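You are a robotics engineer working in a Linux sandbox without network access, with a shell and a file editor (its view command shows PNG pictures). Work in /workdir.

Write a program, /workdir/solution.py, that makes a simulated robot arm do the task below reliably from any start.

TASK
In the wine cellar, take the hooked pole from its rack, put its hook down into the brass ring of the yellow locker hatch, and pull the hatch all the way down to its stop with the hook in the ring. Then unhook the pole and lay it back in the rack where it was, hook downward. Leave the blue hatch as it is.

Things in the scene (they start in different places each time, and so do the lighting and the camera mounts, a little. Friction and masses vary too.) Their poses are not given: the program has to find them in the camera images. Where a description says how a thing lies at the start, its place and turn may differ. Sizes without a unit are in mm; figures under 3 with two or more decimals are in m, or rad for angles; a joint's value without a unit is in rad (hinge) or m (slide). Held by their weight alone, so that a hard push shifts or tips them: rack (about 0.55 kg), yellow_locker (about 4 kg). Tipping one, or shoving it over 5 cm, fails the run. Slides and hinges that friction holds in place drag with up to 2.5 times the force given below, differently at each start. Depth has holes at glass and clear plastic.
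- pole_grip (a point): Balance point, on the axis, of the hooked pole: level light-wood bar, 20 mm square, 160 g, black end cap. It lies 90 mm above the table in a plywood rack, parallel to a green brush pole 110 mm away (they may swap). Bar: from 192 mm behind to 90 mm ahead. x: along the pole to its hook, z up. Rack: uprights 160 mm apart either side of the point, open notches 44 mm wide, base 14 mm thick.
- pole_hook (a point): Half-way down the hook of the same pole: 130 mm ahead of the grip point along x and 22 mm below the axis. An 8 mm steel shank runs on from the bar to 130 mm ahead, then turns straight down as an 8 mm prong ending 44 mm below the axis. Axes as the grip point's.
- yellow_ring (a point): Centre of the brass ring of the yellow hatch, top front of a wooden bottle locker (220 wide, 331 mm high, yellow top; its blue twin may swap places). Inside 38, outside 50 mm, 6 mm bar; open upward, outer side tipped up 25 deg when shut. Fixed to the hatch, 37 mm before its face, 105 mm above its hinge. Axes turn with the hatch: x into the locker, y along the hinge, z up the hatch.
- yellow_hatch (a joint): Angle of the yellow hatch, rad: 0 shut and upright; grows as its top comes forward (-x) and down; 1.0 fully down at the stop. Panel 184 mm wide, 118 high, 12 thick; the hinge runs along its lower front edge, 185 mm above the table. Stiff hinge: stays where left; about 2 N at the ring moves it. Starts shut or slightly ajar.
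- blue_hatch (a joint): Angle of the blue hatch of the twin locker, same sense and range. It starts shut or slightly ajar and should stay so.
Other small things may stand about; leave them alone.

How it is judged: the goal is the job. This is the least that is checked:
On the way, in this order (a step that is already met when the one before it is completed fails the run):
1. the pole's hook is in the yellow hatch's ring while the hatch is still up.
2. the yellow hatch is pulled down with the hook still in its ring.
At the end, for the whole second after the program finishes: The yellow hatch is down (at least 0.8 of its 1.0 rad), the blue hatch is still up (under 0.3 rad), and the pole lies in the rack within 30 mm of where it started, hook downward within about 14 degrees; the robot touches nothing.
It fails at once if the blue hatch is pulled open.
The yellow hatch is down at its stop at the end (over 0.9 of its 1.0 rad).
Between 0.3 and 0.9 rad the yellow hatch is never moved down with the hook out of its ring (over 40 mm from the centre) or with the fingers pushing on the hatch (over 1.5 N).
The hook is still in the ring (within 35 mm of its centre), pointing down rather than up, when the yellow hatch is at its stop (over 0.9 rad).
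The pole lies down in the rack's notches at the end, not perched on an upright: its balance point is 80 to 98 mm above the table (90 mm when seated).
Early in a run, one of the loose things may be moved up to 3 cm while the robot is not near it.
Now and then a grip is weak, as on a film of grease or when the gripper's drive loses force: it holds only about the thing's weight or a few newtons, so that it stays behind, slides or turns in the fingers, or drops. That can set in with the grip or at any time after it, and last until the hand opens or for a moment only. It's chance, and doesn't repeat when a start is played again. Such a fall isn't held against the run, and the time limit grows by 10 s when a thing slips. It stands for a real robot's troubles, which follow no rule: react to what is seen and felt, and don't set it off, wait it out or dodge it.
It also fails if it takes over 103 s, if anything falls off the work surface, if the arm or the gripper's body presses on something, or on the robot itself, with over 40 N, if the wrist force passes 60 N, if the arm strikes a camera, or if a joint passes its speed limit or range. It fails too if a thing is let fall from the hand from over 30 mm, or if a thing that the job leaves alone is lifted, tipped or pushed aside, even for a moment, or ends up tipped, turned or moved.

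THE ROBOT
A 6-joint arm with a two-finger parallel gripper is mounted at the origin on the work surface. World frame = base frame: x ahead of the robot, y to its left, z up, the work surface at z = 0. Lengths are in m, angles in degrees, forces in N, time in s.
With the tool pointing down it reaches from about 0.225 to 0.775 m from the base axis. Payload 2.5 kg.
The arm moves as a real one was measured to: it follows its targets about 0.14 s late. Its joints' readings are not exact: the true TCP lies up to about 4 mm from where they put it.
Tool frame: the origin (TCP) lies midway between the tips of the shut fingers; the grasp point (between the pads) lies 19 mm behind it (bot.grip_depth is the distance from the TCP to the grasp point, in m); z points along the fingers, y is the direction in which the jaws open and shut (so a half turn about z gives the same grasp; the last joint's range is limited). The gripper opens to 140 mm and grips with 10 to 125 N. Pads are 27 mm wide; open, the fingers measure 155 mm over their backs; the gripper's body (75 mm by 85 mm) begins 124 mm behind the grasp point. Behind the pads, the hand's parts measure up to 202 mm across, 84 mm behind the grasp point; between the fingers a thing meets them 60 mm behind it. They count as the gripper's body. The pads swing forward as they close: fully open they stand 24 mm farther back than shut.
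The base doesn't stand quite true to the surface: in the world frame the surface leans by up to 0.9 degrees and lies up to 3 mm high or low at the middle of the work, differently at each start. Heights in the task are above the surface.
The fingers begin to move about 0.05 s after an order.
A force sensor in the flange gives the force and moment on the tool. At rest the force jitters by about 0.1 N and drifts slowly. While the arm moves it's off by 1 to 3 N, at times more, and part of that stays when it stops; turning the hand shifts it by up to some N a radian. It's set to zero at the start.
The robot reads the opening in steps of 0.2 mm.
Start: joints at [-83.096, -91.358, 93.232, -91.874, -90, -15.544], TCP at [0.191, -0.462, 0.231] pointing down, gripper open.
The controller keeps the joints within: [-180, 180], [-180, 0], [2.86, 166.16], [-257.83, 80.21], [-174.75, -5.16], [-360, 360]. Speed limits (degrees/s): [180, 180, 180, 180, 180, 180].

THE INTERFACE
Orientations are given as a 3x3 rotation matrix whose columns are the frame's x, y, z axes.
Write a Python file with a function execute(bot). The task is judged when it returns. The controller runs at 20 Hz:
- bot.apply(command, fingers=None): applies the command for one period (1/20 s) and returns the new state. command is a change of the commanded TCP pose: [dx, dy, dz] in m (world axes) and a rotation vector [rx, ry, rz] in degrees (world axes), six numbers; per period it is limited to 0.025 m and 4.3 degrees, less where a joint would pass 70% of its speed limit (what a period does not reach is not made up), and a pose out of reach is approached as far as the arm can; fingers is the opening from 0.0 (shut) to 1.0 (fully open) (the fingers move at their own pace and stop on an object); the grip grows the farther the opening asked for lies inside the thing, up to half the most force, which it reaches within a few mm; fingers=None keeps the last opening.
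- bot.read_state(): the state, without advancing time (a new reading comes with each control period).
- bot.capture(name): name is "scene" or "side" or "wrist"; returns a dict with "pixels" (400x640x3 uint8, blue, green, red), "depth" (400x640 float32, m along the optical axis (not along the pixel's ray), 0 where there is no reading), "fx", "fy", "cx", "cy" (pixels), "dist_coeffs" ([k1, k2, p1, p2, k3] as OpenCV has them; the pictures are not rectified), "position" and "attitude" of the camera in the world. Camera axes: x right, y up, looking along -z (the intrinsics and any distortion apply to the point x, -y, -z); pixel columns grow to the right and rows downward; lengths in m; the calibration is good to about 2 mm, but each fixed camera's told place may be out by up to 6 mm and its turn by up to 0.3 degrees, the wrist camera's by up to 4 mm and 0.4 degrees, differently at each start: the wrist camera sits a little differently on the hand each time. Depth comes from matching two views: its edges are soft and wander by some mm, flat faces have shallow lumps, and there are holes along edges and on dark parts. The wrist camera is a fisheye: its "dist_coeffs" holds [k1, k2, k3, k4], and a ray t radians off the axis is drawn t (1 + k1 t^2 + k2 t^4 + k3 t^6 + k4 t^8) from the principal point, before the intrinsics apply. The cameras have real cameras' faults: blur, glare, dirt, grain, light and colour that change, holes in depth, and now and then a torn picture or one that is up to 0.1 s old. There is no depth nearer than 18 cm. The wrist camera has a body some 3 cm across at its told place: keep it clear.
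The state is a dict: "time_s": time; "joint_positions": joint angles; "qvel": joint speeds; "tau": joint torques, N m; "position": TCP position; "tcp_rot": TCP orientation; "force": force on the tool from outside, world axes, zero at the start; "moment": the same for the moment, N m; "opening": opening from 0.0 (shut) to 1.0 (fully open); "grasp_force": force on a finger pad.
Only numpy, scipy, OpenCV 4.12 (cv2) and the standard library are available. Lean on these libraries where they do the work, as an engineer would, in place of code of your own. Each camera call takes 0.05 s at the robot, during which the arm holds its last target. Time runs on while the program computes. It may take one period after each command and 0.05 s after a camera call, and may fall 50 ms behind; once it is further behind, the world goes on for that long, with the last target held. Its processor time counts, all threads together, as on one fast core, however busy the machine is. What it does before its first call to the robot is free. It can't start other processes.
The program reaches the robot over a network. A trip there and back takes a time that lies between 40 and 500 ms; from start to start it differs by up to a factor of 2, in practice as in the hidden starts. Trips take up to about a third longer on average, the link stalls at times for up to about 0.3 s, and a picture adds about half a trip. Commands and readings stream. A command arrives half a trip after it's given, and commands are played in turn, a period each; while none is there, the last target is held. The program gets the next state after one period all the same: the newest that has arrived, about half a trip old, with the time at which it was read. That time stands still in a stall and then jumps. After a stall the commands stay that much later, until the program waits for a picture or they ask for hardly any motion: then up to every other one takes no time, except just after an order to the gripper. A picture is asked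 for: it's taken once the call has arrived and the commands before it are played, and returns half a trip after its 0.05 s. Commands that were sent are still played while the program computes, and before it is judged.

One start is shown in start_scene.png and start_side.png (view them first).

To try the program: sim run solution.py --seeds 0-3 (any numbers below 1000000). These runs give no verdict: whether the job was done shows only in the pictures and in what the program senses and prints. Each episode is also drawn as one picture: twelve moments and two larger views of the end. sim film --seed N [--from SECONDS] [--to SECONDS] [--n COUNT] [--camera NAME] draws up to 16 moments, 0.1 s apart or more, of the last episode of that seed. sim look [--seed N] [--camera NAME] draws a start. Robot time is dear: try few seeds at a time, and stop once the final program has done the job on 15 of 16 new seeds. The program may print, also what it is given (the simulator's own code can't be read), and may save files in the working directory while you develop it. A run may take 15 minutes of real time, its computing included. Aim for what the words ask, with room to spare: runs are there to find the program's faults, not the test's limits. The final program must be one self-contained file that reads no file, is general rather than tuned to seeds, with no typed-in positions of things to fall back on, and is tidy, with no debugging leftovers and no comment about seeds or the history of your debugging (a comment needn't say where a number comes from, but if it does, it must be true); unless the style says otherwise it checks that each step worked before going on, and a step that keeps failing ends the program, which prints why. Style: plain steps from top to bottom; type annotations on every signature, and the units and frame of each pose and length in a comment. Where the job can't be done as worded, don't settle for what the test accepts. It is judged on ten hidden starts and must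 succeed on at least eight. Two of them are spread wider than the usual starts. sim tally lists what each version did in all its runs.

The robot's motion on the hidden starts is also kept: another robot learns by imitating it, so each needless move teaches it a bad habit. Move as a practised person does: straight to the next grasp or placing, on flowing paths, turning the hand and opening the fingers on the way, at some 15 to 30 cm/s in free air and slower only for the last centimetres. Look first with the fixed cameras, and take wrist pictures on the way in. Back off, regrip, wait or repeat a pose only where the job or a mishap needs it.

View /workdir/start_scene.png

View /workdir/start_side.png

```bash
cd /workdir; ls -la; sim --help; sim run --help; sim look --help; sim film --help; nproc; python3 -c "import cv2,scipy,numpy,sys;print(cv2.__version__,scipy.__version__,numpy.__version__,sys.version)"; python3 -c "import matplotlib"
```

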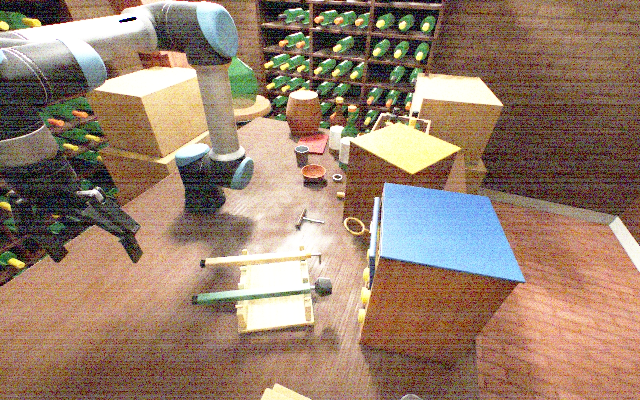

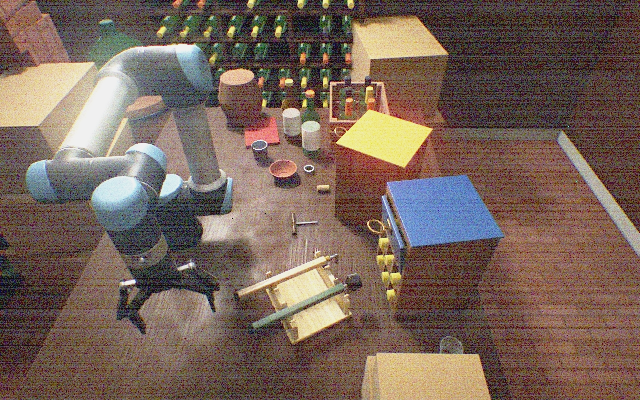

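```text
total 1264
drwxr-xr-x  3 agent agent   4096 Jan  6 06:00 .
drwxr-xr-x 23 root  root    4096 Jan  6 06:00 ..
drwxr-xr-x  2 agent agent   4096 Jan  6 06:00 pics
-rw-r--r--  1 agent agent 633555 Jan  1  1970 start_scene.png
-rw-r--r--  1 agent agent 646032 Jan  1  1970 start_side.png
usage: sim [-h] {run,look,film,tally} ...

positional arguments:
  {run,look,film,tally}

options:
  -h, --help            show this help message and exit
usage: sim run [-h] [--seeds SEEDS] [--film] program

positional arguments:
  program

options:
  -h, --help     show this help message and exit
  --seeds SEEDS
  --film
usage: sim look [-h] [--seed SEED] [--camera CAMERA]

options:
  -h, --help       show this help message and exit
  --seed SEED
  --camera CAMERA
usage: sim film [-h] [--seed SEED] [--from START] [--to STOP] [--n N]
                [--camera CAMERA]

options:
  -h, --help       show this help message and exit
  --seed SEED
  --from START
  --to STOP
  --n N
  --camera CAMERA
4
4.12.0 1.16.1 2.3.5 3.13.15 (main, Aug  5 2026, 12:25:43) [GCC 15.3.0]
Traceback (most recent call last):
  File "<string>", line 1, in <module>
    import matplotlib
ModuleNotFoundError: No module named 'matplotlib'
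```

```bash
cd /workdir; mkdir -p data; cat > grab.py <<'E'
import numpy as np, pickle, time, os
def execute(bot):
    out={'state':bot.read_state(),'gd':bot.grip_depth}
    for n in ['scene','side','wrist']:
        out[n]=[bot.capture(n) for _ in range(2)]
        print(n,bot.read_state()['time_s'],{k:v for k,v in out[n][0].items() if k not in('pixels','depth')})
    print(out['state'],out['gd'],[a for a in dir(bot) if a[0]!='_'])
    i=len(os.listdir('data'))
    pickle.dump(out,open(f'data/g{i}.pkl','wb'))
E
sim run grab.py --seeds 0; sim look --seed 1;sim look --seed 1 --camera wrist; ls pics data
```

```text
seed 0: ran (4.69 s)
  peaks (forces smoothed over 0.04 s; joint_speed as a share of its limit): {'wrist_N': 0.03, 'joint_speed': 0.0}
  printed:
    scene 0.9917 {'fx': 275.22222222222223, 'fy': 275.22222222222223, 'cx': 319.5, 'cy': 199.5, 'dist_coeffs': array([-0.0033,  0.0014,  0.    ,  0.    ,  0.    ]), 'position': array([ 0.71502025, -0.67517434,  0.70077967]), 'attitude': array([[ 0.93095878, -0.22645833,  0.28641293],
           [ 0.36508003,  0.56511842, -0.7398363 ],
           [ 0.00568487,  0.79332074,  0.60877737]])}
    side 2.0917 {'fx': 386.4222222222222, 'fy': 386.5611111111111, 'cx': 321.1, 'cy': 199.57777777777778, 'dist_coeffs': array([ 8.700e-03, -5.664e-02, -3.500e-04,  8.000e-05,  3.764e-02]), 'position': array([ 0.51578171, -0.89234641,  1.03634863]), 'attitude': array([[ 0.99980345, -0.00363539,  0.01948943],
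           [ 0.0163153 ,  0.70936519, -0.70465229],
           [-0.01126344,  0.70483177,  0.70928507]])}
    wrist 3.2167 {'fx': 419.3, 'fy': 419.0, 'cx': 319.5, 'cy': 199.5, 'dist_coeffs': array([-0.012,  0.   ,  0.   ,  0.   ]), 'position': array([ 0.23218757, -0.52026903,  0.45476287]), 'attitude': array([[-9.24181798e-01,  3.73825659e-01,  7.83733381e-02],
           [-3.81952137e-01, -9.04110075e-01, -1.91566013e-01],
           [-7.54166469e-04, -2.06976686e-01,  9.78345584e-01]])}
    {'time_s': 0.0, 'joint_positions': array([-83.09652739, -91.35812043,  93.23169242, -91.87378245,
           -90.00021046, -15.54480335]), 'qvel': array([ 4.78143432e-02, -1.32058759e-02, -6.62115248e-02, -4.34113634e-02,
           -4.85418404e-02, -9.50875191e-05]), 'tau': array([-1.30301850e-01, -2.22502736e+01, -2.37144769e+01, -2.66412801e+00,
           -3.61096878e-03,  7.85124933e-03]), 'position': array([ 0.19092839, -0.4621199 ,  0.23119886]), 'tcp_rot': array([[ 3.81849240e-01, -9.24224625e-01, -3.20506632e-06],
           [-9.24224625e-01, -3.81849240e-01, -4.08808285e-06],
           [ 2.55445470e-06,  4.52323254e-06, -1.00000000e+00]]), 'force': array([0., 0., 0.]), 'moment': array([-4.12336059e-05, -5.80170008e-04,  3.50950871e-04]), 'grasp_force': 0.0, 'opening': 1.0004499999999998} 0.0188 ['PlanningError', 'apply', 'capture', 'grip_depth', 'read_state']
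1 run
picture: /workdir/pics/look_1.png
picture: /workdir/pics/look_2.png
data:
g0.pkl

pics:
look_1.png
look_2.png
```

View /workdir/pics/look_1.png

View /workdir/pics/look_2.png

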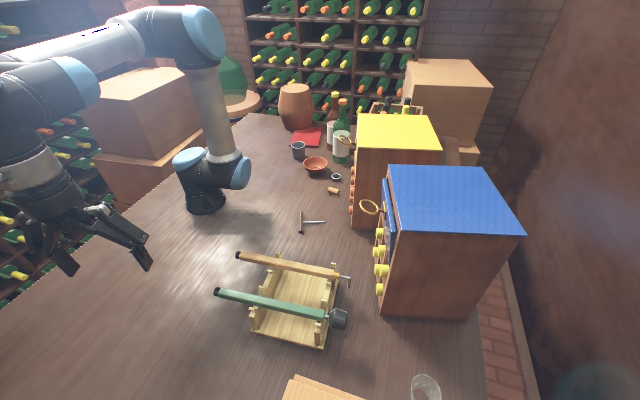

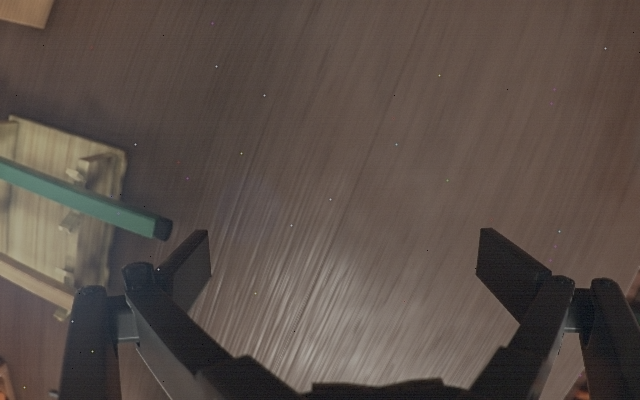

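```bash
cd /workdir; cat > grab.py <<'E'
import numpy as np, pickle, time, os
def execute(bot):
    out={'state':bot.read_state(),'gd':bot.grip_depth}
    for n in ['scene','side']:
        out[n]=[bot.capture(n) for _ in range(1)]
    name=f'data/g{time.time_ns()}.pkl'
    print(name,bot.read_state()['time_s'],out['scene'][0]['position'],out['side'][0]['position'])
    pickle.dump(out,open(name,'wb'))
E
sim run grab.py --seeds 1-11 > g.log; cat g.log | grep -v peaks; sim tally
```

```text
seed 1: refused: the simulator gave no answer (it ran too long, or crashed on this scene)
seed 2: ran (2.49 s, 0.3 s of it while the program computed)
  printed:
    data/g1799216097993834519.pkl 1.0583 [ 0.68551956 -0.6502934   0.69163186] [ 0.51423962 -0.88614376  1.03547293]
seed 3: refused: the simulator gave no answer (it ran too long, or crashed on this scene)
seed 4: refused: the simulator gave no answer (it ran too long, or crashed on this scene)
seed 5: refused: the simulator gave no answer (it ran too long, or crashed on this scene)
seed 6: refused: the simulator gave no answer (it ran too long, or crashed on this scene)
seed 7: refused: the simulator gave no answer (it ran too long, or crashed on this scene)
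seed 8: refused: the simulator gave no answer (it ran too long, or crashed on this scene)
seed 9: ran (2.17 s)
  printed:
    data/g1799216241425017634.pkl 0.725 [ 0.69317433 -0.64546465  0.70686662] [ 0.51823525 -0.85715469  1.04208563]
seed 10: ran (1.99 s)
  printed:
    data/g1799216266465869051.pkl 0.6 [ 0.73253679 -0.65988909  0.67648315] [ 0.53673408 -0.86627074  1.03007023]
seed 11: ran (2.36 s)
  printed:
    data/g1799216270902419523.pkl 0.8667 [ 0.69215664 -0.65035111  0.71382475] [ 0.52626419 -0.89424706  1.04763109]
11 run
version 1, grab.py: 1 runs, on seeds 0; peak wrist force 0 N, highest fall 0 mm, largest shift of a thing to be left alone 0 mm
version 2, grab.py: 4 runs, on seeds 2,9-11; peak wrist force 0 N, highest fall 0 mm, largest shift of a thing to be left alone 0 mm
The program as it stands hasn't run.
```

```bash
cd /workdir; ls -la data; free -g; for s in 1 3 4; do time sim run grab.py --seeds $s | grep -v peaks; done
```

```text
total 24528
drwxr-xr-x 2 agent agent     4096 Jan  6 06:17 .
drwxr-xr-x 4 agent agent     4096 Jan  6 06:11 ..
-rw-r--r-- 1 agent agent 10755201 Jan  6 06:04 g0.pkl
-rw-r--r-- 1 agent agent  3585683 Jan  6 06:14 g1799216097993834519.pkl
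-rw-r--r-- 1 agent agent  3585683 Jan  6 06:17 g1799216241425017634.pkl
-rw-r--r-- 1 agent agent  3585683 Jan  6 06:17 g1799216266465869051.pkl
-rw-r--r-- 1 agent agent  3585683 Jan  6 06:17 g1799216270902419523.pkl
               total        used        free      shared  buff/cache   available
Mem:               7           0           7           0           0           7
Swap:              0           0           0
seed 1: ran (2.53 s)
  printed:
    data/g1799216337896309504.pkl 1.0583 [ 0.70771442 -0.64797675  0.70137173] [ 0.54486146 -0.88537919  1.03630991]
1 run
seed 3: ran (2.06 s)
  printed:
    data/g1799216391345936153.pkl 0.6583 [ 0.69417048 -0.64549387  0.69556115] [ 0.51681365 -0.87822081  1.02948862]
1 run
seed 4: ran (2.32 s)
  printed:
    data/g1799216472321983654.pkl 0.875 [ 0.73565466 -0.65145972  0.69571247] [ 0.51870982 -0.87339451  1.04106204]
1 run

real	0m59.198s
user	0m0.051s
sys	0m0.004s

real	0m52.354s
user	0m0.100s
sys	0m0.036s

real	1m21.755s
user	0m0.035s
sys	0m0.016s
```

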